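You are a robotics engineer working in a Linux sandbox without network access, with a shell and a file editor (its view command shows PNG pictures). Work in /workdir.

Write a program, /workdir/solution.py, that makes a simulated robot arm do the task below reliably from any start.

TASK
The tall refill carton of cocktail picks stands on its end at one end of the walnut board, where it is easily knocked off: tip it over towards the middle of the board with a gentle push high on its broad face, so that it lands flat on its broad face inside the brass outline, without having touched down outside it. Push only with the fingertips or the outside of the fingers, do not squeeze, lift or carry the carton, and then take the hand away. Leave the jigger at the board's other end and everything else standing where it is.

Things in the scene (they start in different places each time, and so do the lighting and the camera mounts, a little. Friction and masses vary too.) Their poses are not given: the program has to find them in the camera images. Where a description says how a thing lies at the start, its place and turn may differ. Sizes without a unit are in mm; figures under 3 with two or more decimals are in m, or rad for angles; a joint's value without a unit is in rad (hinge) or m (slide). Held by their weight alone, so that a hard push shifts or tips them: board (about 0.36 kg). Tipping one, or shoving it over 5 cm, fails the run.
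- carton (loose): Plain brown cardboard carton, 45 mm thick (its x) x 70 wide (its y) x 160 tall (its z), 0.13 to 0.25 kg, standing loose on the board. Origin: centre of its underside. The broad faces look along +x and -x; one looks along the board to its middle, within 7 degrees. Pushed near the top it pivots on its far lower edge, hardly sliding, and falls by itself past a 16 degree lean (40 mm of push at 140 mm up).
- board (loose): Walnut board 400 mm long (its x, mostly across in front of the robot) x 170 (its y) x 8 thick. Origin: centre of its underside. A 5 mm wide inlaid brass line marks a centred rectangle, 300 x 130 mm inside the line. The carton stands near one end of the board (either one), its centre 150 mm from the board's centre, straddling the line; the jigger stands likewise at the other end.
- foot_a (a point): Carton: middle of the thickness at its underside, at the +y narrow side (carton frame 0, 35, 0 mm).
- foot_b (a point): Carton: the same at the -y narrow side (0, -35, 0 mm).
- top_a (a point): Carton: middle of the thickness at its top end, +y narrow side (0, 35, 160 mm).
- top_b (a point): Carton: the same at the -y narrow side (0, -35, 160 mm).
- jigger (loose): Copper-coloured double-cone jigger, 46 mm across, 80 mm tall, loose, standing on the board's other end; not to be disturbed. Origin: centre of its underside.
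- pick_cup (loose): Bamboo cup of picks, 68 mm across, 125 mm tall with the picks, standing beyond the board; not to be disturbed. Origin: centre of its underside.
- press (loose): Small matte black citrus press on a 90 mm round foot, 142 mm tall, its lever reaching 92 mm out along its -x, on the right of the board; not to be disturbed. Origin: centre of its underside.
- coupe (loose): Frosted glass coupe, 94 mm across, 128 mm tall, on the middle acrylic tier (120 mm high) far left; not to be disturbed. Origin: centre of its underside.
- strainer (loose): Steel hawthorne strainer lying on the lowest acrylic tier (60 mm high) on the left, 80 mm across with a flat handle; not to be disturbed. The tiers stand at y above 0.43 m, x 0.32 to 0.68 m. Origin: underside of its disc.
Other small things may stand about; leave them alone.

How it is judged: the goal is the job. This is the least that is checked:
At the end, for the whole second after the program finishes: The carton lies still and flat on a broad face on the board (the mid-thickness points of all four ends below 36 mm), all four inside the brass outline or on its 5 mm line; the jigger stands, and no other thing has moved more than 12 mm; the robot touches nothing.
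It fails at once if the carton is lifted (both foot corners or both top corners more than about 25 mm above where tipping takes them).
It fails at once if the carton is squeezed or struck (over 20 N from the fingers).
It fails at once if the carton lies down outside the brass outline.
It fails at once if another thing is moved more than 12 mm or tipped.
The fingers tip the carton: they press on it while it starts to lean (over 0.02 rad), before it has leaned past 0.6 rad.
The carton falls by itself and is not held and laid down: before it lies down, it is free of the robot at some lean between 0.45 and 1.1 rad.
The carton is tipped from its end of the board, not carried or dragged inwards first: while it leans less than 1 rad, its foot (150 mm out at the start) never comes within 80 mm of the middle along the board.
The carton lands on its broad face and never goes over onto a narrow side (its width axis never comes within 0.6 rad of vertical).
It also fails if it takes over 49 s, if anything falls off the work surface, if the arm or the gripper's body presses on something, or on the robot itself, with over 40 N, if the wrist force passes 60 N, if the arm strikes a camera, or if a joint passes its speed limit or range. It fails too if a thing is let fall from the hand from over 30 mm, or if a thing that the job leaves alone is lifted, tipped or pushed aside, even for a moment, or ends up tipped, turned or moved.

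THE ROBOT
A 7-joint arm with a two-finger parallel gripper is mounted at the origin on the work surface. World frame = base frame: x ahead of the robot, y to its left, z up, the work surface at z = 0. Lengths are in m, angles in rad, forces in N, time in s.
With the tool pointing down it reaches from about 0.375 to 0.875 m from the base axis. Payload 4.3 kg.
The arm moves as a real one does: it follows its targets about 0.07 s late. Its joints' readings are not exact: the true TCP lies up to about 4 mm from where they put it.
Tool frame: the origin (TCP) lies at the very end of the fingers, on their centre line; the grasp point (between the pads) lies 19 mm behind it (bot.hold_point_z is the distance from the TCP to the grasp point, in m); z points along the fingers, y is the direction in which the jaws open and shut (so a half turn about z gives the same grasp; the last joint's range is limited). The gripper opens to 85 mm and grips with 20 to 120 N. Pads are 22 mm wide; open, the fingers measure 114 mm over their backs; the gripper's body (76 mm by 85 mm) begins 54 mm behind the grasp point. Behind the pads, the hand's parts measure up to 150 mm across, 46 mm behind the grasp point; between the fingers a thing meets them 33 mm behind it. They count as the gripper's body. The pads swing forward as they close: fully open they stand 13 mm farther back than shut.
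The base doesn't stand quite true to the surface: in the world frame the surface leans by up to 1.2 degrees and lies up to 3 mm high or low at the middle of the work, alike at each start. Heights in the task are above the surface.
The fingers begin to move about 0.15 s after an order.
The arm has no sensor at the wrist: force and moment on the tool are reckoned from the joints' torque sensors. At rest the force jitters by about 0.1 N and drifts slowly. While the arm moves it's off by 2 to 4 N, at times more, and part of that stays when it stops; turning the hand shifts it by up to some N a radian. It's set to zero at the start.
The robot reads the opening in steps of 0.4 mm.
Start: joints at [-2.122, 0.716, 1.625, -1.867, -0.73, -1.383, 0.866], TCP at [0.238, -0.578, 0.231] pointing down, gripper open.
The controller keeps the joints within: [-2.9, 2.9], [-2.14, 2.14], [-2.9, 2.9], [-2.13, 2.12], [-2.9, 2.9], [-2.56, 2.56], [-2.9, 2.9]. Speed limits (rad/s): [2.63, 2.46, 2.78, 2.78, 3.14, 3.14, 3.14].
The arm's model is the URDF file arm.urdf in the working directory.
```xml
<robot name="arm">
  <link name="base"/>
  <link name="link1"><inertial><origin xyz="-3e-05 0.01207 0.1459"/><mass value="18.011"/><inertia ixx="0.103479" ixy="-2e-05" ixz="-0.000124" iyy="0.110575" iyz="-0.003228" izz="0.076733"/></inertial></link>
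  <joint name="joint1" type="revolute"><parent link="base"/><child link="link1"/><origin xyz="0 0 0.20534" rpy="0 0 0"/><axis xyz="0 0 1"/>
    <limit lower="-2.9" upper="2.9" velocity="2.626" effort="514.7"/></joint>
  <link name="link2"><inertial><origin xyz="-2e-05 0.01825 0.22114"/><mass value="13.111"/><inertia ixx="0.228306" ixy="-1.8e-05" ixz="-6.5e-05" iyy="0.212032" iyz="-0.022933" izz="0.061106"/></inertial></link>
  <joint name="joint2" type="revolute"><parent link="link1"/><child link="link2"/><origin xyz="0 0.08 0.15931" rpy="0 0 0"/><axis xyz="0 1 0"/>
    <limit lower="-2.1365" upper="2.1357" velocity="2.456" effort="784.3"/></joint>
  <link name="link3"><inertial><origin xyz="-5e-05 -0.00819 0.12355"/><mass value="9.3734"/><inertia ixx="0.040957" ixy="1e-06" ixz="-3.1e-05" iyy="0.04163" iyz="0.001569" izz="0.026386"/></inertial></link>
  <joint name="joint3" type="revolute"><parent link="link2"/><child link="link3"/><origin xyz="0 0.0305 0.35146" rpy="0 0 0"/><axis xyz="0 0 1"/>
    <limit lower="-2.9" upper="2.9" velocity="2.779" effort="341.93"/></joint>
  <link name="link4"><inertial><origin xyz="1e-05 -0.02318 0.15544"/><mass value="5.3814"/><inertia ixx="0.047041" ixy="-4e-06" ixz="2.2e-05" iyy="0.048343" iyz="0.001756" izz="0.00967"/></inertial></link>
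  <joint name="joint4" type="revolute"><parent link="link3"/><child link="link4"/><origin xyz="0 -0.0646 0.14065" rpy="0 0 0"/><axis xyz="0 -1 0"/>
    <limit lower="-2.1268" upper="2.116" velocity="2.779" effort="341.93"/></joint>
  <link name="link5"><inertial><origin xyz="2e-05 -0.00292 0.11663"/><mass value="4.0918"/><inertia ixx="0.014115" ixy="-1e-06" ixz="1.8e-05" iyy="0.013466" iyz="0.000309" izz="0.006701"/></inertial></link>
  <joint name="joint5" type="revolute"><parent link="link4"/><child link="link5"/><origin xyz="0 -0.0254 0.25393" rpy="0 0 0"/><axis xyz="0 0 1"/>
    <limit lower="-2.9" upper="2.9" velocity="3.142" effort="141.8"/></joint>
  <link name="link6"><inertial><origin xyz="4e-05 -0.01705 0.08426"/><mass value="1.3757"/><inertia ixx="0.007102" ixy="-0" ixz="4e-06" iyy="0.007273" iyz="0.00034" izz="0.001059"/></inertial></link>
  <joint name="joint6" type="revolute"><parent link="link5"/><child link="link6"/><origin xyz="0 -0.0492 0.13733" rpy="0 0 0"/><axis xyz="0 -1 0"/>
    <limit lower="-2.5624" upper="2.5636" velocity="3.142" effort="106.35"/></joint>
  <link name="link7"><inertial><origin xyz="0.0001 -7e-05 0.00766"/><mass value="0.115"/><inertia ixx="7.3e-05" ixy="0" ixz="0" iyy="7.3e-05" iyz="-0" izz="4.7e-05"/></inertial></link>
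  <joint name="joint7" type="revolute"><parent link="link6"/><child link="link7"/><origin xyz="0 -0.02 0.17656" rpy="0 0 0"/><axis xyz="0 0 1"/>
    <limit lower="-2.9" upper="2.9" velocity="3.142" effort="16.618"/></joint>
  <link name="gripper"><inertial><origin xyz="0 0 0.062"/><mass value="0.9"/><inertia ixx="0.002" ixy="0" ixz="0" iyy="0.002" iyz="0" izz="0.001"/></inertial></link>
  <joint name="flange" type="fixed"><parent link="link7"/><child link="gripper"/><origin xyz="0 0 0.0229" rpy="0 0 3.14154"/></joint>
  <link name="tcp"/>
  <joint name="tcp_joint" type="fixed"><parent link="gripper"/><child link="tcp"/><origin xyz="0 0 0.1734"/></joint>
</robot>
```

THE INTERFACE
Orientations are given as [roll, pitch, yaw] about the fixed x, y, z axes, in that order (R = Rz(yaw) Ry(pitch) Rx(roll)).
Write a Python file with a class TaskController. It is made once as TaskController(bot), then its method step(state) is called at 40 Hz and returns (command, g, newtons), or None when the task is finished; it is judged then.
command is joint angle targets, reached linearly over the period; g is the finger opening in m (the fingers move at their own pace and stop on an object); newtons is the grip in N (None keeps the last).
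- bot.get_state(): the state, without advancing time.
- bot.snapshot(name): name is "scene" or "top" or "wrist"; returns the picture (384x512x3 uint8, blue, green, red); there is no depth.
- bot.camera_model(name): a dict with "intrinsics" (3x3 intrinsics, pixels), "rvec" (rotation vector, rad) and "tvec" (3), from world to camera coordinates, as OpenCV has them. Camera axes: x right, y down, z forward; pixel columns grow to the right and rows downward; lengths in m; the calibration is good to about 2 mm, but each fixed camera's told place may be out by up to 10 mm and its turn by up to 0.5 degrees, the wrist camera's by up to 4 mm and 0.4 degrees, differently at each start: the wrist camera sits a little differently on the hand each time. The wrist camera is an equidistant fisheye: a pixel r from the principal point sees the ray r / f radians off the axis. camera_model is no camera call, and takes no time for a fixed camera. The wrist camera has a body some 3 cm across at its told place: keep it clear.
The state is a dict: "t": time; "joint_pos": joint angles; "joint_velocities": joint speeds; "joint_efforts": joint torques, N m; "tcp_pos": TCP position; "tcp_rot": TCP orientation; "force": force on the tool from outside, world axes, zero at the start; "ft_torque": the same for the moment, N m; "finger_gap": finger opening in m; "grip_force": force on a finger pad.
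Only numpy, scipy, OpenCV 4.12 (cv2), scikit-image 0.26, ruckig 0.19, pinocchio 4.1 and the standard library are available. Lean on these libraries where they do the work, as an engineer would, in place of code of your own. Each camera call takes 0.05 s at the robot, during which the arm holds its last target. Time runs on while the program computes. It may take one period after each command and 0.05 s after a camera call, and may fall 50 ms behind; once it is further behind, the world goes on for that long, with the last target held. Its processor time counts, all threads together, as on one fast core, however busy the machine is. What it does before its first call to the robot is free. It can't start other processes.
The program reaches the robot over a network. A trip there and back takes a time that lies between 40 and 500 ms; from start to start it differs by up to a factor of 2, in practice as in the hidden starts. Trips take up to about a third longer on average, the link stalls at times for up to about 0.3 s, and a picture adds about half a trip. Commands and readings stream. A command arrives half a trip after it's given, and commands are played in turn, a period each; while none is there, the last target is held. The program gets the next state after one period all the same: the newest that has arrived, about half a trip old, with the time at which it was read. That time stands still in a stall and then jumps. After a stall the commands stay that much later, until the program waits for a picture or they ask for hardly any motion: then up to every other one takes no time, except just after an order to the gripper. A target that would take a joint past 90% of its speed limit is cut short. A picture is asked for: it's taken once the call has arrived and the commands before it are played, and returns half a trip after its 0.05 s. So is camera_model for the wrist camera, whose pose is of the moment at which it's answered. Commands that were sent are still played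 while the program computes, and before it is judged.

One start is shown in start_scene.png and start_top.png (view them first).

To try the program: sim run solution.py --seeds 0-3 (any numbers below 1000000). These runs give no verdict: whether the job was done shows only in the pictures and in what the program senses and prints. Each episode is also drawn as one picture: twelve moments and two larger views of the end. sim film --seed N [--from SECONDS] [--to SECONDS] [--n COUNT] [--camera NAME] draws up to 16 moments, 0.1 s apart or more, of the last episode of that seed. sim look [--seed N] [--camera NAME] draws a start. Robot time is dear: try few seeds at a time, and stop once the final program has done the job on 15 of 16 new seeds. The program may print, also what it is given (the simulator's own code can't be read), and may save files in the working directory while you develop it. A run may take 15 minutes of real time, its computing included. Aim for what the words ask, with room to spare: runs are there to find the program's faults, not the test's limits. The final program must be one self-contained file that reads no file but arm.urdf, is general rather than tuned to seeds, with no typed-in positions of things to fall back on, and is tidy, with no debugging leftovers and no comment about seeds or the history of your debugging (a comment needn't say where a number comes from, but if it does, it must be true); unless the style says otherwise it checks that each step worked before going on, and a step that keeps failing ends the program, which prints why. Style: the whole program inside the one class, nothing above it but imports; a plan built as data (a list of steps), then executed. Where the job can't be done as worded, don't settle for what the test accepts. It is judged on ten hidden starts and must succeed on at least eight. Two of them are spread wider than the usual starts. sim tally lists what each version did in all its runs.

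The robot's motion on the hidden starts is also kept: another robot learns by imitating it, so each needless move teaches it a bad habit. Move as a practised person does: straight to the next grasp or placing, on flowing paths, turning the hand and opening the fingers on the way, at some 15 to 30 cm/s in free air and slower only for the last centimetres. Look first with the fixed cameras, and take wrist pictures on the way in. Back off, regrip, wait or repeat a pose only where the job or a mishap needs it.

View /workdir/start_scene.png

View /workdir/start_top.png

```bash
cd /workdir; ls -la; sim --help; cat arm.urdf | head -50; nproc; python -V
```

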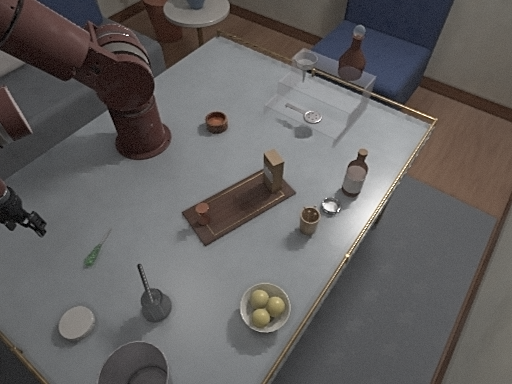

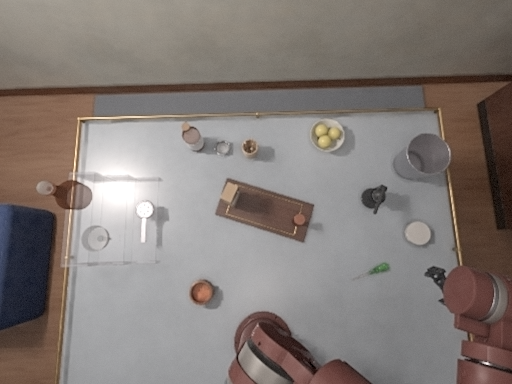

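```text
total 544
drwxr-xr-x  3 agent agent   4096 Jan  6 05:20 .
drwxr-xr-x 23 root  root    4096 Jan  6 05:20 ..
-rw-r--r--  1 agent agent   3497 Jan  1  1970 arm.urdf
drwxr-xr-x  2 agent agent   4096 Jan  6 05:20 pics
-rw-r--r--  1 agent agent 288751 Jan  1  1970 start_scene.png
-rw-r--r--  1 agent agent 248667 Jan  1  1970 start_top.png
usage: sim [-h] {run,look,film,tally} ...

positional arguments:
  {run,look,film,tally}

options:
  -h, --help            show this help message and exit
<robot name="arm">
  <link name="base"/>
  <link name="link1"><inertial><origin xyz="-3e-05 0.01207 0.1459"/><mass value="18.011"/><inertia ixx="0.103479" ixy="-2e-05" ixz="-0.000124" iyy="0.110575" iyz="-0.003228" izz="0.076733"/></inertial></link>
  <joint name="joint1" type="revolute"><parent link="base"/><child link="link1"/><origin xyz="0 0 0.20534" rpy="0 0 0"/><axis xyz="0 0 1"/>
    <limit lower="-2.9" upper="2.9" velocity="2.626" effort="514.7"/></joint>
  <link name="link2"><inertial><origin xyz="-2e-05 0.01825 0.22114"/><mass value="13.111"/><inertia ixx="0.228306" ixy="-1.8e-05" ixz="-6.5e-05" iyy="0.212032" iyz="-0.022933" izz="0.061106"/></inertial></link>
  <joint name="joint2" type="revolute"><parent link="link1"/><child link="link2"/><origin xyz="0 0.08 0.15931" rpy="0 0 0"/><axis xyz="0 1 0"/>
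    <limit lower="-2.1365" upper="2.1357" velocity="2.456" effort="784.3"/></joint>
  <link name="link3"><inertial><origin xyz="-5e-05 -0.00819 0.12355"/><mass value="9.3734"/><inertia ixx="0.040957" ixy="1e-06" ixz="-3.1e-05" iyy="0.04163" iyz="0.001569" izz="0.026386"/></inertial></link>
  <joint name="joint3" type="revolute"><parent link="link2"/><child link="link3"/><origin xyz="0 0.0305 0.35146" rpy="0 0 0"/><axis xyz="0 0 1"/>
    <limit lower="-2.9" upper="2.9" velocity="2.779" effort="341.93"/></joint>
  <link name="link4"><inertial><origin xyz="1e-05 -0.02318 0.15544"/><mass value="5.3814"/><inertia ixx="0.047041" ixy="-4e-06" ixz="2.2e-05" iyy="0.048343" iyz="0.001756" izz="0.00967"/></inertial></link>
  <joint name="joint4" type="revolute"><parent link="link3"/><child link="link4"/><origin xyz="0 -0.0646 0.14065" rpy="0 0 0"/><axis xyz="0 -1 0"/>
    <limit lower="-2.1268" upper="2.116" velocity="2.779" effort="341.93"/></joint>
  <link name="link5"><inertial><origin xyz="2e-05 -0.00292 0.11663"/><mass value="4.0918"/><inertia ixx="0.014115" ixy="-1e-06" ixz="1.8e-05" iyy="0.013466" iyz="0.000309" izz="0.006701"/></inertial></link>
  <joint name="joint5" type="revolute"><parent link="link4"/><child link="link5"/><origin xyz="0 -0.0254 0.25393" rpy="0 0 0"/><axis xyz="0 0 1"/>
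    <limit lower="-2.9" upper="2.9" velocity="3.142" effort="141.8"/></joint>
  <link name="link6"><inertial><origin xyz="4e-05 -0.01705 0.08426"/><mass value="1.3757"/><inertia ixx="0.007102" ixy="-0" ixz="4e-06" iyy="0.007273" iyz="0.00034" izz="0.001059"/></inertial></link>
  <joint name="joint6" type="revolute"><parent link="link5"/><child link="link6"/><origin xyz="0 -0.0492 0.13733" rpy="0 0 0"/><axis xyz="0 -1 0"/>
    <limit lower="-2.5624" upper="2.5636" velocity="3.142" effort="106.35"/></joint>
  <link name="link7"><inertial><origin xyz="0.0001 -7e-05 0.00766"/><mass value="0.115"/><inertia ixx="7.3e-05" ixy="0" ixz="0" iyy="7.3e-05" iyz="-0" izz="4.7e-05"/></inertial></link>
  <joint name="joint7" type="revolute"><parent link="link6"/><child link="link7"/><origin xyz="0 -0.02 0.17656" rpy="0 0 0"/><axis xyz="0 0 1"/>
    <limit lower="-2.9" upper="2.9" velocity="3.142" effort="16.618"/></joint>
  <link name="gripper"><inertial><origin xyz="0 0 0.062"/><mass value="0.9"/><inertia ixx="0.002" ixy="0" ixz="0" iyy="0.002" iyz="0" izz="0.001"/></inertial></link>
  <joint name="flange" type="fixed"><parent link="link7"/><child link="gripper"/><origin xyz="0 0 0.0229" rpy="0 0 3.14154"/></joint>
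  <link name="tcp"/>
  <joint name="tcp_joint" type="fixed"><parent link="gripper"/><child link="tcp"/><origin xyz="0 0 0.1734"/></joint>
</robot>4
Python 3.13.15
```

```bash
cd /workdir; sim run --help; sim look --help; sim film --help; ls pics; sim look --seed 1; sim look --seed 2 --camera top; ls pics
```

```text
usage: sim run [-h] [--seeds SEEDS] [--film] program

positional arguments:
  program

options:
  -h, --help     show this help message and exit
  --seeds SEEDS
  --film
usage: sim look [-h] [--seed SEED] [--camera CAMERA]

options:
  -h, --help       show this help message and exit
  --seed SEED
  --camera CAMERA
usage: sim film [-h] [--seed SEED] [--from START] [--to STOP] [--n N]
                [--camera CAMERA]

options:
  -h, --help       show this help message and exit
  --seed SEED
  --from START
  --to STOP
  --n N
  --camera CAMERA
picture: /workdir/pics/look_1.png
picture: /workdir/pics/look_2.png
look_1.png
look_2.png
```

View /workdir/pics/look_1.png

View /workdir/pics/look_2.png

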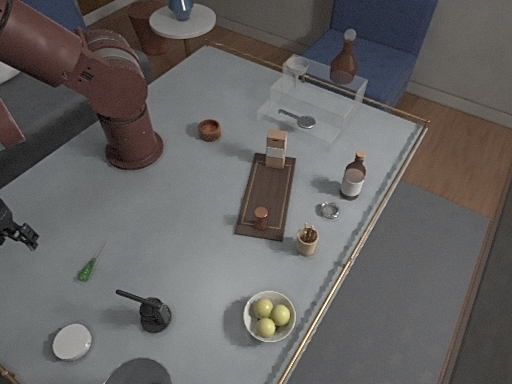

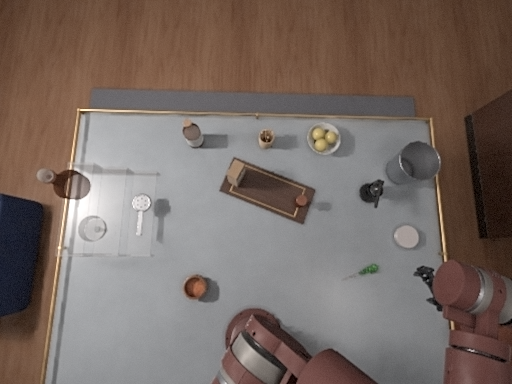

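```bash
cd /workdir; mkdir -p dev data; cat > dev/probe.py <<'E'
import numpy as np, pickle, time, os, glob
class TaskController:
    def __init__(s, bot):
        s.bot=bot
        d={}
        d['state']=bot.get_state()
        for n in ('top','scene','wrist'):
            d[n]=bot.snapshot(n); d[n+'_m']=bot.camera_model(n)
            print(n, bot.get_state()['t'], {k:np.round(v,4).tolist() if not isinstance(v,str) else v for k,v in d[n+'_m'].items()})
        print(d['state'], [a for a in dir(bot) if a[0]!='_'], bot.hold_point_z)
        pickle.dump(d,open('data/p_%d.pkl'%time.time_ns(),'wb'))
    def step(s, st): return None
E
time sim run dev/probe.py --seeds 0-1; ls data pics
```

```text
seed 0: ran (2.33 s)
  peaks (forces smoothed over 0.04 s; joint_speed as a share of its limit): {'wrist_N': 0.03, 'joint_speed': 0.0}
  printed:
    top 0.2167 {'intrinsics': [[302.6944, 0.0, 254.8502], [0.0, 302.6944, 188.9988], [0.0, 0.0, 1.0]], 'rvec': [2.1009, -2.1238, 0.2077], 'tvec': [0.0114, 0.6127, 1.2108]}
    scene 0.5083 {'intrinsics': [[376.2449, 0.0, 256.1288], [0.0, 376.2449, 188.303], [0.0, 0.0, 1.0]], 'rvec': [2.3838, 0.7386, -0.2358], 'tvec': [-0.4973, -0.1772, 1.5831]}
    wrist 0.95 {'intrinsics': [[297.3186, 0.0, 260.3518], [0.0, 297.3186, 188.5567], [0.0, 0.0, 1.0]], 'rvec': [-0.5907, 2.9894, 0.458], 'tvec': [0.0226, 0.5574, 0.5672]}
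    {'t': 0.0, 'joint_pos': array([-2.12239202,  0.71620541,  1.6243259 , -1.86708283, -0.7298606 ,
           -1.38330745,  0.86590757]), 'joint_velocities': array([-0.0019915 , -0.00081682, -0.00150744,  0.00058775,  0.00093266,
            0.00198934,  0.00015016]), 'joint_efforts': array([-1.27724777e+00, -1.13439738e+02,  2.59467657e+01,  2.95111338e+01,
           -1.70285507e+00, -4.67809036e-02,  2.32495344e-02]), 'tcp_pos': array([ 0.23739713, -0.57792644,  0.23091328]), 'tcp_rot': array([-3.14131602e+00,  7.10780165e-04, -1.18098077e+00]), 'force': array([0., 0., 0.]), 'ft_torque': array([-0.00151885, -0.00098245, -0.0022846 ]), 'grip_force': 0.0, 'finger_gap': 0.08554} ['Unreachable', 'camera_model', 'get_state', 'hold_point_z', 'snapshot'] 0.0187
seed 1: ran (2.55 s)
  peaks (forces smoothed over 0.04 s; joint_speed as a share of its limit): {'wrist_N': 0.03, 'joint_speed': 0.0}
  printed:
    top 0.2417 {'intrinsics': [[302.6944, 0.0, 254.8502], [0.0, 302.6944, 188.9988], [0.0, 0.0, 1.0]], 'rvec': [2.0586, -2.1477, 0.2045], 'tvec': [0.051, 0.6025, 1.2277]}
    scene 0.6 {'intrinsics': [[376.2449, 0.0, 256.1288], [0.0, 376.2449, 188.303], [0.0, 0.0, 1.0]], 'rvec': [2.3564, 0.7211, -0.232], 'tvec': [-0.509, -0.1703, 1.5614]}
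    wrist 1.1583 {'intrinsics': [[297.3186, 0.0, 260.3518], [0.0, 297.3186, 188.5567], [0.0, 0.0, 1.0]], 'rvec': [-0.5907, 2.9894, 0.458], 'tvec': [0.0226, 0.5574, 0.5672]}
    {'t': 0.0, 'joint_pos': array([-2.1223873 ,  0.71620974,  1.62431931, -1.86708753, -0.72985927,
           -1.38329496,  0.86589823]), 'joint_velocities': array([-1.70051800e-03, -7.78243050e-05,  2.28899609e-03,  2.30918657e-03,
            1.18244440e-03,  4.78907050e-04,  7.20245439e-04]), 'joint_efforts': array([-1.27384355e+00, -1.13414407e+02,  2.59589431e+01,  2.95412871e+01,
           -1.68029088e+00, -3.70521703e-02,  2.28529250e-02]), 'tcp_pos': array([ 0.23740082, -0.57792441,  0.2309085 ]), 'tcp_rot': array([-3.14130699e+00,  7.12439502e-04, -1.18096885e+00]), 'force': array([0., 0., 0.]), 'ft_torque': array([ 0.00225446, -0.00515811,  0.00152608]), 'grip_force': 0.0, 'finger_gap': 0.08554} ['Unreachable', 'camera_model', 'get_state', 'hold_point_z', 'snapshot'] 0.0187
2 run
data:
p_1799212900601687424.pkl
p_1799212901378536530.pkl

pics:
look_1.png
look_2.png

real	0m3.950s
user	0m0.030s
sys	0m0.004s
```

```bash
cd /workdir; sed -i '/print/d' dev/probe.py; sim run dev/probe.py --seeds 2-23 | tail -1; cat > dev/view.py <<'E'
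import pickle,glob,cv2,numpy as np
fs=sorted(glob.glob('data/p_*.pkl'))
D=[pickle.load(open(f,'rb')) for f in fs]
for n,(x0,y0,x1,y1) in (('top',(160,120,360,280)),('scene',(150,110,350,270))):
  for part in range(2):
    t=[cv2.resize(d[n][y0:y1,x0:x1],None,fx=2.4,fy=2.4,interpolation=cv2.INTER_CUBIC) for d in D[part*12:part*12+12]]
    cv2.imwrite(f'pics/m_{n}{part}.png',np.vstack([np.hstack(t[i:i+4]) for i in range(0,12,4)]))
cv2.imwrite('pics/w.png',D[0]['wrist'])
for d in D[:4]:
  for n in ('top','scene','wrist'):
    m=d[n+'_m'];R=cv2.Rodrigues(np.array(m['rvec']))[0];print(n,-R.T@m['tvec'],R[2])
from scipy.spatial.transform import Rotation as Ro
Rt=Ro.from_euler('xyz',d['state']['tcp_rot']).as_matrix();print(Rt.T@(-R.T@m['tvec']-d['state']['tcp_pos']),Rt.T@R.T)
E
python dev/view.py
```

View /workdir/pics/m_top0.png

View /workdir/pics/m_scene0.png

View /workdir/pics/w.png

```text
22 run
top [0.33470203 0.01048046 1.32691677] [ 0.20856893  0.01157572 -0.97793916]
scene [ 1.02845022 -0.66919437  1.10479603] [-0.33947952  0.5397842  -0.77031596]
wrist [ 0.28845519 -0.64011467  0.37412493] [-0.11530252  0.27656742 -0.9540523 ]
top [ 0.35733088 -0.00145692  1.30915782] [ 0.20070821  0.00492578 -0.97963868]
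scene [ 1.02350961 -0.64929312  1.14711823] [-0.33624393  0.51399355 -0.78914552]
wrist [ 0.28845678 -0.64011449  0.37412712] [-0.11530201  0.27656714 -0.95405244]
top [0.34954025 0.02544213 1.33696411] [ 0.20619772 -0.01424994 -0.97840658]
scene [ 1.0417143  -0.63976616  1.12917721] [-0.34321832  0.50544315 -0.79166181]
wrist [ 0.28845621 -0.64011786  0.37412203] [-0.11530205  0.27656699 -0.95405248]
top [0.36210393 0.00889239 1.33701974] [ 0.17620294  0.01520989 -0.98423635]
scene [ 1.0422248  -0.6543158   1.13062835] [-0.34119493  0.50720051 -0.79141245]
wrist [ 0.28845661 -0.6401151   0.37412585] [-0.11530245  0.27656721 -0.95405237]
[ 0.07682558 -0.02363189 -0.14326519] [[ 5.92212359e-04 -9.54268083e-01 -2.98951626e-01]
 [ 9.99998332e-01  4.85830592e-05  1.82588105e-03]
 [-1.72785602e-03 -2.98952209e-01  9.54266520e-01]]
```

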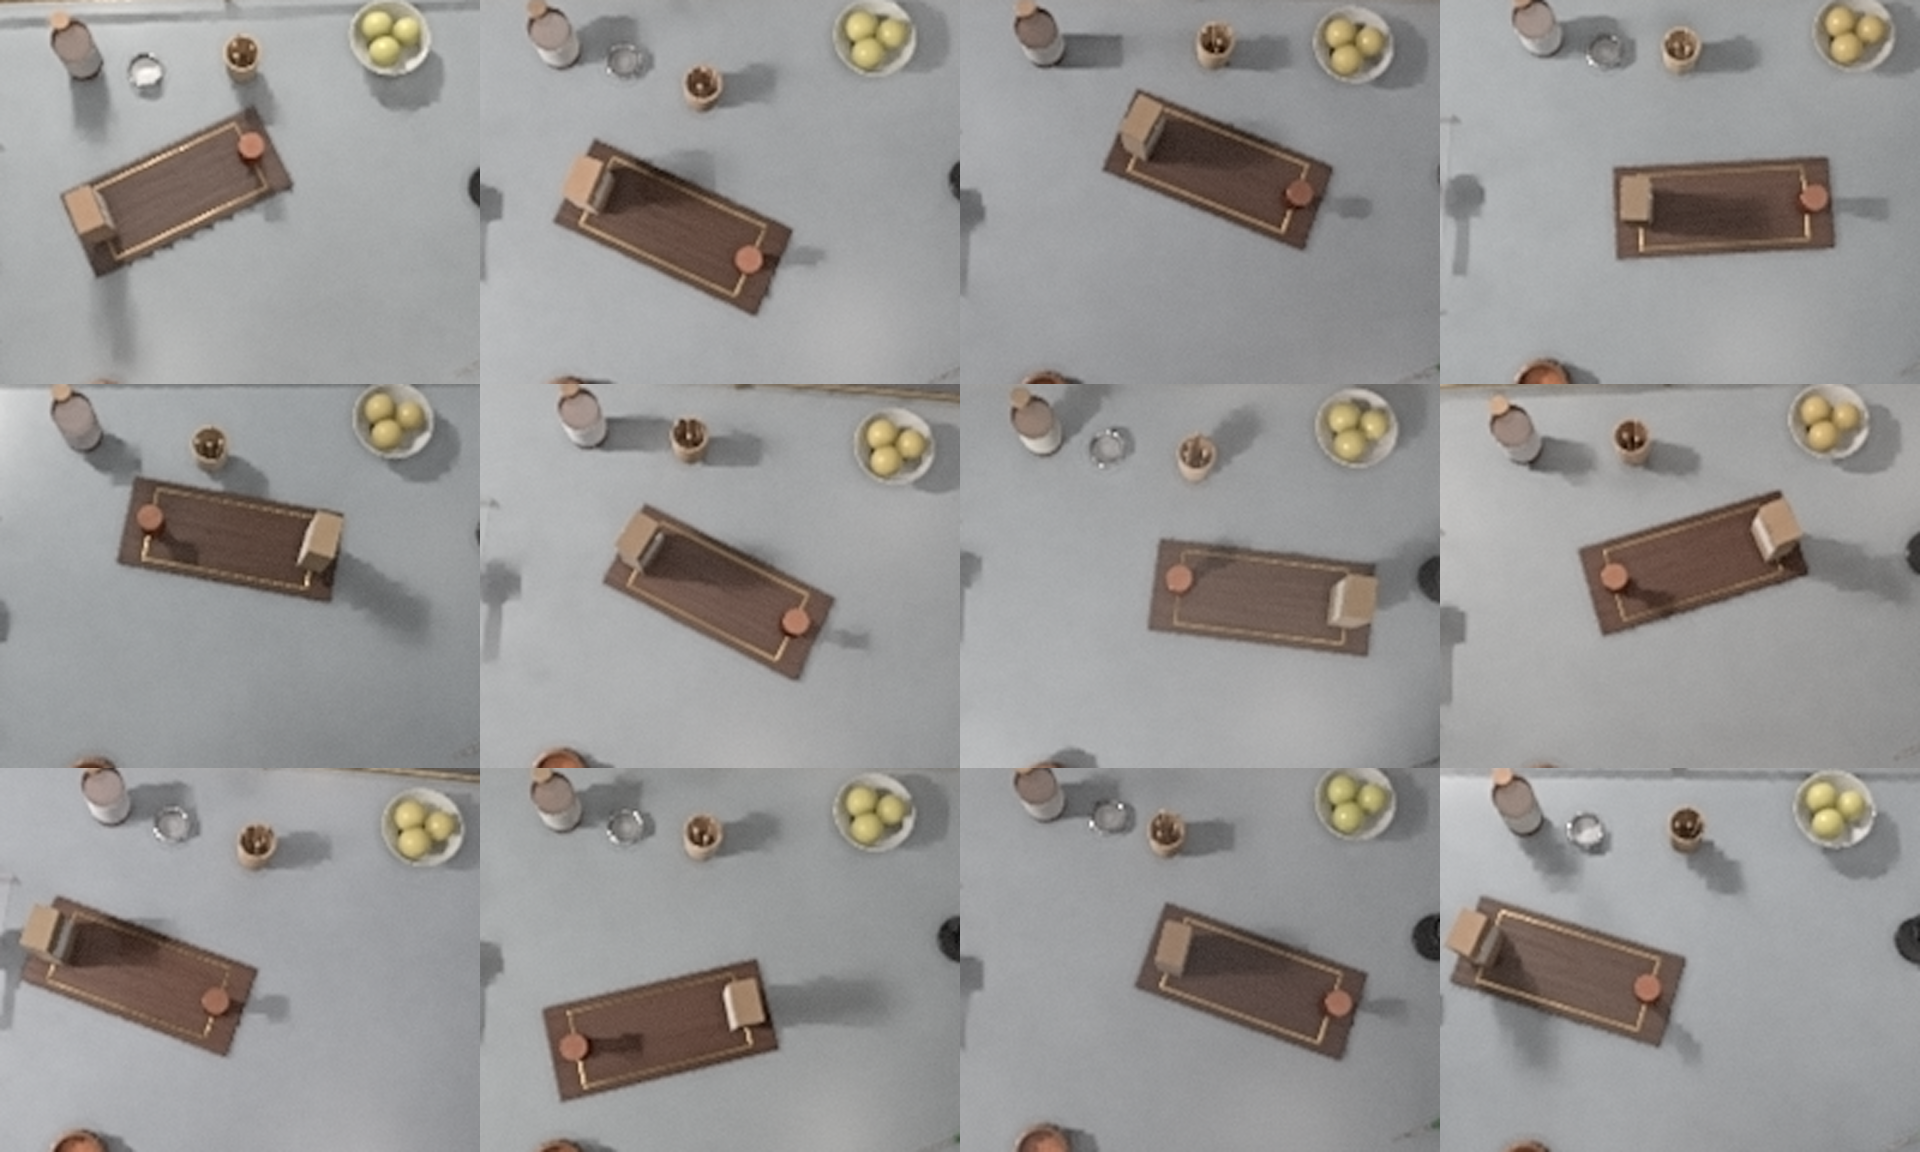

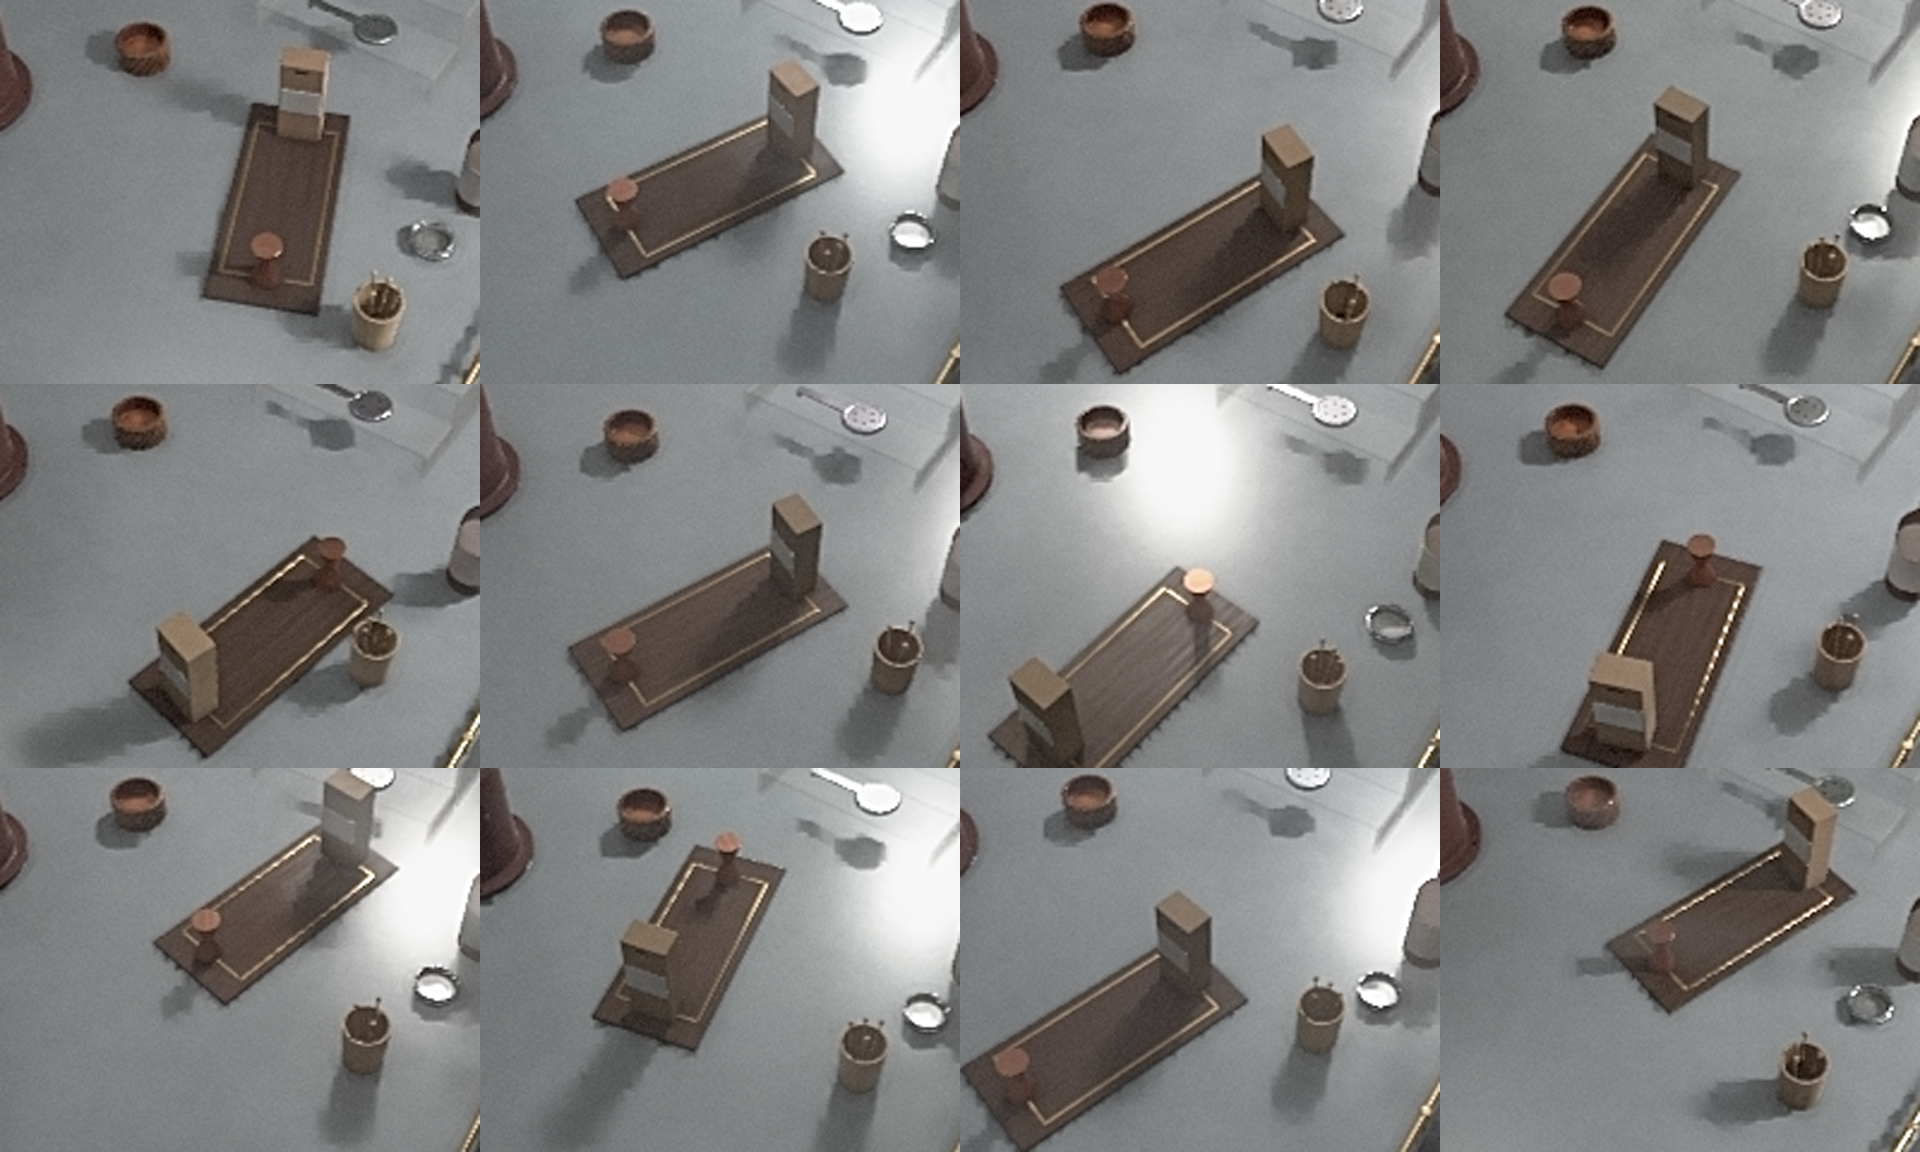

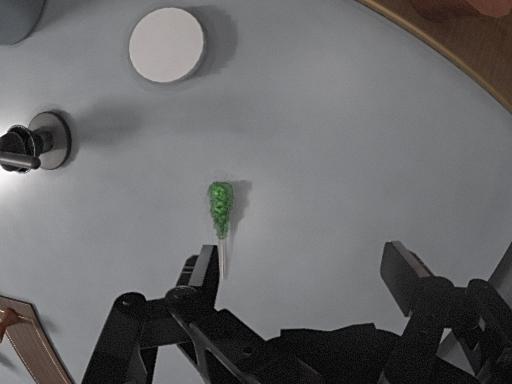

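```bash
cd /workdir; cat > solution.py <<'E'
import itertools

import cv2
import numpy as np
import pinocchio as pin
from ruckig import InputParameter, Ruckig, Trajectory
from scipy.interpolate import BPoly, CubicSpline
from scipy.spatial.transform import Rotation, Slerp


class TaskController:
    """Tips the carton into the board's brass outline with the tips of the shut fingers.

    A pose of a thing is (x, y, z, yaw) of the centre of its underside. The carton's x axis
    points the way it is to fall.
    """

    PERIOD = 0.025
    UP = np.array([0.0, 0.0, 1.0])

    # The things, in m.
    BOARD = np.array([0.400, 0.170, 0.008])
    OUTLINE = np.array([0.300, 0.130])
    LINE_WIDTH = 0.005
    CARTON = np.array([0.045, 0.070, 0.160])
    CARTON_OUT = 0.150

    def __init__(self, bot):
        self.bot = bot

    # ---------------------------------------------------------------- seeing

    def _view(self, picture, camera, fisheye=False):
        return {"image": np.log(picture.astype(np.float32) + 10.0), "fisheye": fisheye,
                "K": np.array(camera["intrinsics"], float),
                "R": cv2.Rodrigues(np.array(camera["rvec"], float))[0],
                "t": np.array(camera["tvec"], float)}

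    @staticmethod
    def _project(view, points):
        """Pixels of world points, for an array of any shape."""
        seen = points.reshape(-1, 3) @ view["R"].T + view["t"]
        rays = (seen[:, :2] / np.maximum(seen[:, 2:], 1e-3))[None]
        if view["fisheye"]:
            pixels = cv2.fisheye.distortPoints(rays, view["K"], np.zeros(4))
        else:
            pixels = cv2.transform(rays, view["K"][:2])
        return pixels.reshape(*points.shape[:-1], 2).astype(np.float32)

    @staticmethod
    def _place(poses, points):
        """World positions of a thing's own points, for one pose or for each of several."""
        poses = np.asarray(poses)
        turn = Rotation.from_rotvec(poses[..., 3:] * [0, 0, 1]).as_matrix()
        return points @ np.swapaxes(turn, -1, -2) + poses[..., None, :3]

    def _box_edges(self, view, pose, size, top_only=False):
        """The edges of a box that the camera can see, as pairs of ends in the box's frame."""
        low, high = size * [-0.5, -0.5, 0.0], size * [0.5, 0.5, 1.0]
        eye = Rotation.from_rotvec(-pose[3] * self.UP).apply(-view["R"].T @ view["t"] - pose[:3])
        edges = []
        for a, b in itertools.combinations(itertools.product(*zip(low, high)), 2):
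            shared = np.equal(a, b)
            facing = np.where(np.equal(a, high), eye > high, eye < low)
            if shared.sum() == 2 and (shared & facing).any() and not (top_only and 0 in (a[2], b[2])):
                edges.append((a, b))
        return np.array(edges)

    def _edge_scores(self, view, image, edges, poses, gap):
        """For each pose, 0 to 1: how well the colour steps across the edges drawn at that pose."""
        along = np.linspace(0.08, 0.92, 10)[:, None]
        points = edges[:, :1] + along * (edges[:, 1:] - edges[:, :1])
        pixels = self._project(view, self._place(poses, points.reshape(-1, 3)))
        pixels = pixels.reshape(len(poses), len(edges), len(along), 2)
        chord = pixels[:, :, -1] - pixels[:, :, 0]
        length = np.linalg.norm(chord, axis=-1) + 1e-6
        across = (gap * chord[..., ::-1] * np.float32([1, -1]) / length[..., None])[:, :, None]
        one, other = (cv2.remap(image, side.reshape(len(poses), -1, 2), None, cv2.INTER_LINEAR,
                                borderMode=cv2.BORDER_REPLICATE)
                      for side in (pixels + across, pixels - across))
        change = (one - other).reshape(len(poses), len(edges), 2, -1, 3).mean(axis=3)
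        contrast = np.linalg.norm(change, axis=-1)
        return np.average((contrast / (contrast + 0.25)).mean(axis=2), axis=1, weights=length)

    def _fit_box(self, view, guess, size, reach, top_only=False):
        """Best pose of a box within `reach` (its own x, y, z, yaw) of a guess, and its score."""
        guess, reach = np.array(guess, float), np.array(reach, float)
        ends = self._project(view, self._place(guess, np.array([[0, 0, size[2]], [0, 0.01, size[2]]])))
        pixel = 0.01 / np.linalg.norm(ends[1] - ends[0])
        spacing = np.array([0.004, 0.004, 0.008, 0.004 / max(size[:2]) * 1.5])
        counts = np.ceil(reach / spacing).astype(int)
        pose = guess
        for level in range(5):
            gap = max(1.0, 0.6 * spacing[0] / pixel)
            image = cv2.GaussianBlur(view["image"], None, 0.6 * gap)
            steps = np.stack(np.meshgrid(*(np.arange(-n, n + 1) for n in counts)), -1).reshape(-1, 4) * spacing
            poses = np.column_stack([self._place(pose, steps[:, :3]), pose[3] + steps[:, 3]])
            scores = self._edge_scores(view, image, self._box_edges(view, pose, size, top_only), poses, gap)
            pose = poses[np.argmax(scores)]
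            spacing, counts = spacing * 0.6, np.where(reach > 0, 2 if level == 0 else 1, 0)
        return pose, scores.max()

    def _find_board(self, view):
        """Pose of the board: the best board-sized brown patch on the grey surface."""
        cell = 0.005
        xs, ys = np.arange(0.15, 1.1, cell), np.arange(-0.65, 0.65, cell)
        grid = np.stack(np.meshgrid(xs, ys, self.BOARD[2]), -1)[:, :, 0]
        plan = cv2.remap(view["image"], self._project(view, grid), None, cv2.INTER_LINEAR)
        warmth = plan[..., 2] - plan[..., 0]
        brown = np.clip((warmth - np.median(warmth)) / 0.15, 0, 1)
        half = int(0.24 / cell)
        best = (-1.0, None)
        for yaw in np.radians(np.arange(0, 180, 5)):
            inner, outer = np.zeros((2, 2 * half + 1, 2 * half + 1), np.float32)
            for mask, rim in ((inner, 0.0), (outer, 0.04)):
                box = cv2.boxPoints(((half, half), tuple((self.BOARD[:2] + rim) / cell), np.degrees(yaw)))
                cv2.fillConvexPoly(mask, np.rint(box).astype(np.int32), 1.0)
            outer -= inner
            match = cv2.matchTemplate(brown, inner / inner.sum() - outer / outer.sum(), cv2.TM_CCORR)
            _, score, _, (column, row) = cv2.minMaxLoc(match)
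            if score > best[0]:
                best = (score, [xs[column + half], ys[row + half], 0.0, yaw])
        pose, s = self._fit_box(view, best[1], self.BOARD, [0.012, 0.012, 0, 0.06], top_only=True)
        return pose, best[0], s

    def _find_carton(self, view, board):
        fits = []
        for end in (0, 1):
            centre = self._place(board, np.array([[self.CARTON_OUT * (2 * end - 1), 0, self.BOARD[2]]]))[0]
            fits.append(self._fit_box(view, [*centre, board[3] + end * np.pi], self.CARTON, [0.008, 0.032, 0, 0.17]))
        return fits
E
cat > dev/t1.py <<'E'
import sys;sys.path.insert(0,'.')
import pickle,glob,cv2,numpy as np,time
cv2.setNumThreads(1)
from solution import TaskController as T
c=T(None)
def draw(v,img,pose,size,col,off,sc,top=False):
    for e in c._box_edges(v,pose,size,top):
        p=(c._project(v,c._place(pose,np.linspace(e[0],e[1],8)))-off+.5)*sc-.5
        cv2.polylines(img,[np.rint(p*16).astype(np.int32)],False,col,1,cv2.LINE_AA,4)
tiles={'top':[],'scene':[]}
for i,f in enumerate(sorted(glob.glob('data/p_*.pkl'))):
    d=pickle.load(open(f,'rb'))
    for n,(x0,y0,x1,y1) in (('top',(160,120,360,280)),('scene',(150,110,350,270))):
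        t=time.process_time()
        v=c._view(d[n],d[n+'_m']); b,s0,s1=c._find_board(v); t1=time.process_time();F=c._find_carton(v,b)
        k=int(F[1][1]>F[0][1]); p=F[k][0]
        yb=b[3]+k*np.pi; r=p[:2]-b[:2]; al=r@[np.cos(yb),np.sin(yb)]; la=r@[-np.sin(yb),np.cos(yb)]; dy=p[3]-yb
        print(i,n.ljust(5),np.round(b,3),'%.2f %.2f | %.2f %.2f | al %.0f lat %.0f yaw %.1f  far %.0f'%(s0,s1,F[k][1],F[1-k][1],al*1e3,la*1e3,np.degrees(dy),1e3*(la+.1825*np.sin(dy))),np.round(p[:2],3),'t %.2f %.2f'%(t1-t,time.process_time()-t1))
        im=cv2.resize(d[n][y0:y1,x0:x1],None,fx=2.4,fy=2.4,interpolation=cv2.INTER_CUBIC)
        draw(v,im,b,c.BOARD,(0,255,0),(x0,y0),2.4,True);draw(v,im,p,c.CARTON,(255,0,255),(x0,y0),2.4)
        tiles[n].append(im)
for n,t in tiles.items():
  for part in range(2):
    cv2.imwrite(f'pics/m_{n}{part}.png',np.vstack([np.hstack(t[i:i+4]) for i in range(part*12,part*12+12,4)]))
E
python dev/t1.py
```

View /workdir/pics/m_top1.png

```text
0 top   [0.574 0.124 0.    1.975] 0.84 0.71 | 0.56 0.55 | al -151 lat 10 yaw -1.8  far 4 [0.524 0.267] t 0.04 0.03
0 scene [0.59  0.104 0.    1.973] 0.83 0.77 | 0.60 0.33 | al -155 lat 0 yaw 2.5  far 8 [0.53  0.247] t 0.04 0.03
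1 top   [0.517 0.07  0.    1.132] 0.80 0.76 | 0.58 0.46 | al -149 lat -8 yaw -3.1  far -18 [0.573 0.209] t 0.04 0.02
1 scene [0.501 0.072 0.    1.145] 0.74 0.66 | 0.54 0.28 | al -156 lat -7 yaw 1.1  far -4 [0.559 0.217] t 0.04 0.03
2 top   [ 0.628 -0.048  0.     1.201] 0.84 0.77 | 0.63 0.50 | al -149 lat -3 yaw -2.6  far -11 [0.68  0.091] t 0.04 0.02
2 scene [ 0.618 -0.045  0.     1.211] 0.82 0.75 | 0.61 0.32 | al -148 lat -5 yaw -6.2  far -25 [0.665 0.096] t 0.04 0.03
3 top   [ 0.526 -0.073  0.     1.645] 0.82 0.75 | 0.71 0.51 | al -153 lat 5 yaw -4.3  far -9 [0.52 0.08] t 0.04 0.02
3 scene [ 0.531 -0.072  0.     1.647] 0.83 0.72 | 0.62 0.31 | al -149 lat 3 yaw -7.5  far -21 [0.523 0.077] t 0.04 0.03
4 top   [6.340e-01 1.000e-03 0.000e+00 1.371e+00] 0.85 0.75 | 0.68 0.50 | al -149 lat 1 yaw -9.8  far -30 [ 0.603 -0.145] t 0.04 0.03
4 scene [ 0.636 -0.007  0.     1.381] 0.75 0.77 | 0.66 0.27 | al -152 lat 0 yaw -6.1  far -19 [ 0.607 -0.156] t 0.04 0.03
5 top   [0.547 0.004 0.    1.184] 0.83 0.71 | 0.54 0.52 | al -152 lat 2 yaw -4.8  far -14 [0.605 0.144] t 0.04 0.02
5 scene [ 0.546 -0.     0.     1.208] 0.80 0.69 | 0.61 0.27 | al -157 lat -1 yaw -6.1  far -21 [0.6   0.147] t 0.04 0.03
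6 top   [ 0.54  -0.131  0.     1.47 ] 0.81 0.67 | 0.54 0.44 | al -144 lat 7 yaw -3.7  far -5 [ 0.519 -0.274] t 0.04 0.02
6 scene [ 0.549 -0.131  0.     1.47 ] 0.77 0.66 | 0.54 0.34 | al -144 lat 8 yaw -5.3  far -9 [ 0.526 -0.274] t 0.04 0.03
7 top   [ 0.611 -0.031  0.     1.82 ] 0.83 0.75 | 0.63 0.48 | al -145 lat 5 yaw 4.3  far 19 [ 0.642 -0.173] t 0.04 0.02
7 scene [ 0.599 -0.03   0.     1.827] 0.81 0.78 | 0.67 0.29 | al -145 lat 7 yaw 4.9  far 22 [ 0.629 -0.172] t 0.04 0.03
8 top   [0.528 0.186 0.    1.321] 0.78 0.70 | 0.55 0.46 | al -151 lat -1 yaw 4.9  far 14 [0.565 0.333] t 0.04 0.02
8 scene [0.525 0.189 0.    1.33 ] 0.78 0.70 | 0.55 0.27 | al -159 lat -2 yaw -1.3  far -7 [0.561 0.344] t 0.04 0.03
9 top   [0.444 0.077 0.    1.819] 0.87 0.79 | 0.77 0.53 | al -147 lat -2 yaw -2.5  far -10 [ 0.482 -0.066] t 0.04 0.02
9 scene [0.465 0.066 0.    1.827] 0.79 0.75 | 0.43 0.28 | al -141 lat 1 yaw -1.1  far -2 [ 0.5   -0.071] t 0.04 0.03
10 top   [ 0.513 -0.115  0.     1.248] 0.84 0.75 | 0.65 0.50 | al -147 lat -6 yaw 4.9  far 10 [0.554 0.027] t 0.04 0.02
10 scene [ 0.524 -0.111  0.     1.26 ] 0.77 0.70 | 0.55 0.25 | al -148 lat -7 yaw 4.2  far 6 [0.562 0.032] t 0.04 0.03
11 top   [0.552 0.193 0.    1.27 ] 0.79 0.71 | 0.52 0.50 | al -151 lat -3 yaw -11.3  far -39 [0.594 0.338] t 0.04 0.02
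11 scene [0.564 0.175 0.    1.281] 0.80 0.72 | 0.58 0.27 | al -154 lat -8 yaw -6.7  far -29 [0.601 0.325] t 0.04 0.02
12 top   [0.448 0.109 0.    1.352] 0.76 0.67 | 0.48 0.48 | al -162 lat -10 yaw -16.4  far -61 [ 0.422 -0.051] t 0.04 0.02
12 scene [0.444 0.096 0.    1.365] 0.74 0.73 | 0.58 0.25 | al -158 lat -11 yaw -6.7  far -32 [0.466 0.253] t 0.04 0.03
13 top   [ 0.518 -0.064  0.     1.144] 0.84 0.71 | 0.68 0.52 | al -154 lat 5 yaw -4.5  far -9 [ 0.449 -0.202] t 0.04 0.02
13 scene [ 0.525 -0.076  0.     1.157] 0.81 0.76 | 0.48 0.32 | al -154 lat 13 yaw -7.6  far -12 [ 0.452 -0.212] t 0.04 0.03
14 top   [ 0.435 -0.106  0.     1.895] 0.82 0.75 | 0.59 0.52 | al -149 lat 1 yaw 4.3  far 14 [ 0.482 -0.247] t 0.04 0.02
14 scene [ 0.438 -0.11   0.     1.901] 0.75 0.72 | 0.57 0.25 | al -145 lat 4 yaw 3.3  far 14 [ 0.481 -0.249] t 0.04 0.02
15 top   [0.609 0.042 0.    1.163] 0.86 0.74 | 0.60 0.46 | al -151 lat -4 yaw 3.1  far 6 [ 0.553 -0.098] t 0.04 0.02
15 scene [0.614 0.036 0.    1.16 ] 0.75 0.79 | 0.60 0.29 | al -149 lat -3 yaw -3.1  far -13 [ 0.557 -0.103] t 0.04 0.03
16 top   [ 0.515 -0.135  0.     1.449] 0.78 0.68 | 0.49 0.42 | al -151 lat 0 yaw 7.9  far 26 [ 0.496 -0.285] t 0.04 0.02
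16 scene [ 0.536 -0.149  0.     1.461] 0.78 0.72 | 0.57 0.37 | al -151 lat 2 yaw -1.6  far -3 [ 0.517 -0.299] t 0.04 0.03
17 top   [0.5   0.041 0.    1.43 ] 0.81 0.73 | 0.61 0.49 | al -146 lat -4 yaw 5.5  far 14 [0.517 0.187] t 0.04 0.03
17 scene [0.516 0.051 0.    1.441] 0.73 0.76 | 0.55 0.29 | al -143 lat -4 yaw 4.3  far 10 [0.531 0.193] t 0.04 0.03
18 top   [0.551 0.064 0.    1.192] 0.87 0.75 | 0.70 0.53 | al -146 lat 2 yaw 5.5  far 19 [ 0.496 -0.07 ] t 0.04 0.02
18 scene [0.564 0.059 0.    1.203] 0.79 0.74 | 0.44 0.27 | al -144 lat 6 yaw 2.7  far 14 [ 0.507 -0.073] t 0.04 0.03
19 top   [0.522 0.211 0.    1.179] 0.84 0.68 | 0.66 0.30 | al -151 lat 4 yaw -0.6  far 2 [0.46  0.072] t 0.04 0.02
19 scene [0.506 0.203 0.    1.184] 0.75 0.74 | 0.61 0.43 | al -151 lat 6 yaw -2.7  far -2 [0.444 0.065] t 0.04 0.03
20 top   [0.466 0.081 0.    1.595] 0.87 0.77 | 0.77 0.58 | al -150 lat -5 yaw 6.7  far 16 [ 0.474 -0.068] t 0.04 0.03
20 scene [0.48  0.081 0.    1.588] 0.77 0.77 | 0.57 0.31 | al -147 lat -1 yaw 11.6  far 35 [ 0.484 -0.066] t 0.04 0.03
21 top   [0.55  0.096 0.    1.19 ] 0.86 0.74 | 0.70 0.42 | al -152 lat 7 yaw -5.6  far -11 [ 0.488 -0.043] t 0.04 0.02
21 scene [0.54  0.087 0.    1.213] 0.77 0.78 | 0.56 0.37 | al -149 lat 12 yaw -8.6  far -15 [ 0.477 -0.048] t 0.04 0.02
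22 top   [0.498 0.012 0.    1.701] 0.81 0.72 | 0.65 0.50 | al -147 lat 8 yaw 6.0  far 28 [ 0.509 -0.135] t 0.04 0.02
22 scene [0.497 0.017 0.    1.704] 0.62 0.68 | 0.49 0.27 | al -148 lat 8 yaw -1.3  far 3 [ 0.509 -0.13 ] t 0.04 0.03
23 top   [ 0.619 -0.036  0.     1.212] 0.85 0.73 | 0.60 0.48 | al -151 lat -1 yaw 0.6  far 2 [0.672 0.106] t 0.04 0.02
23 scene [ 0.62  -0.029  0.     1.229] 0.74 0.72 | 0.59 0.32 | al -154 lat -3 yaw -9.8  far -34 [0.669 0.117] t 0.04 0.03
```

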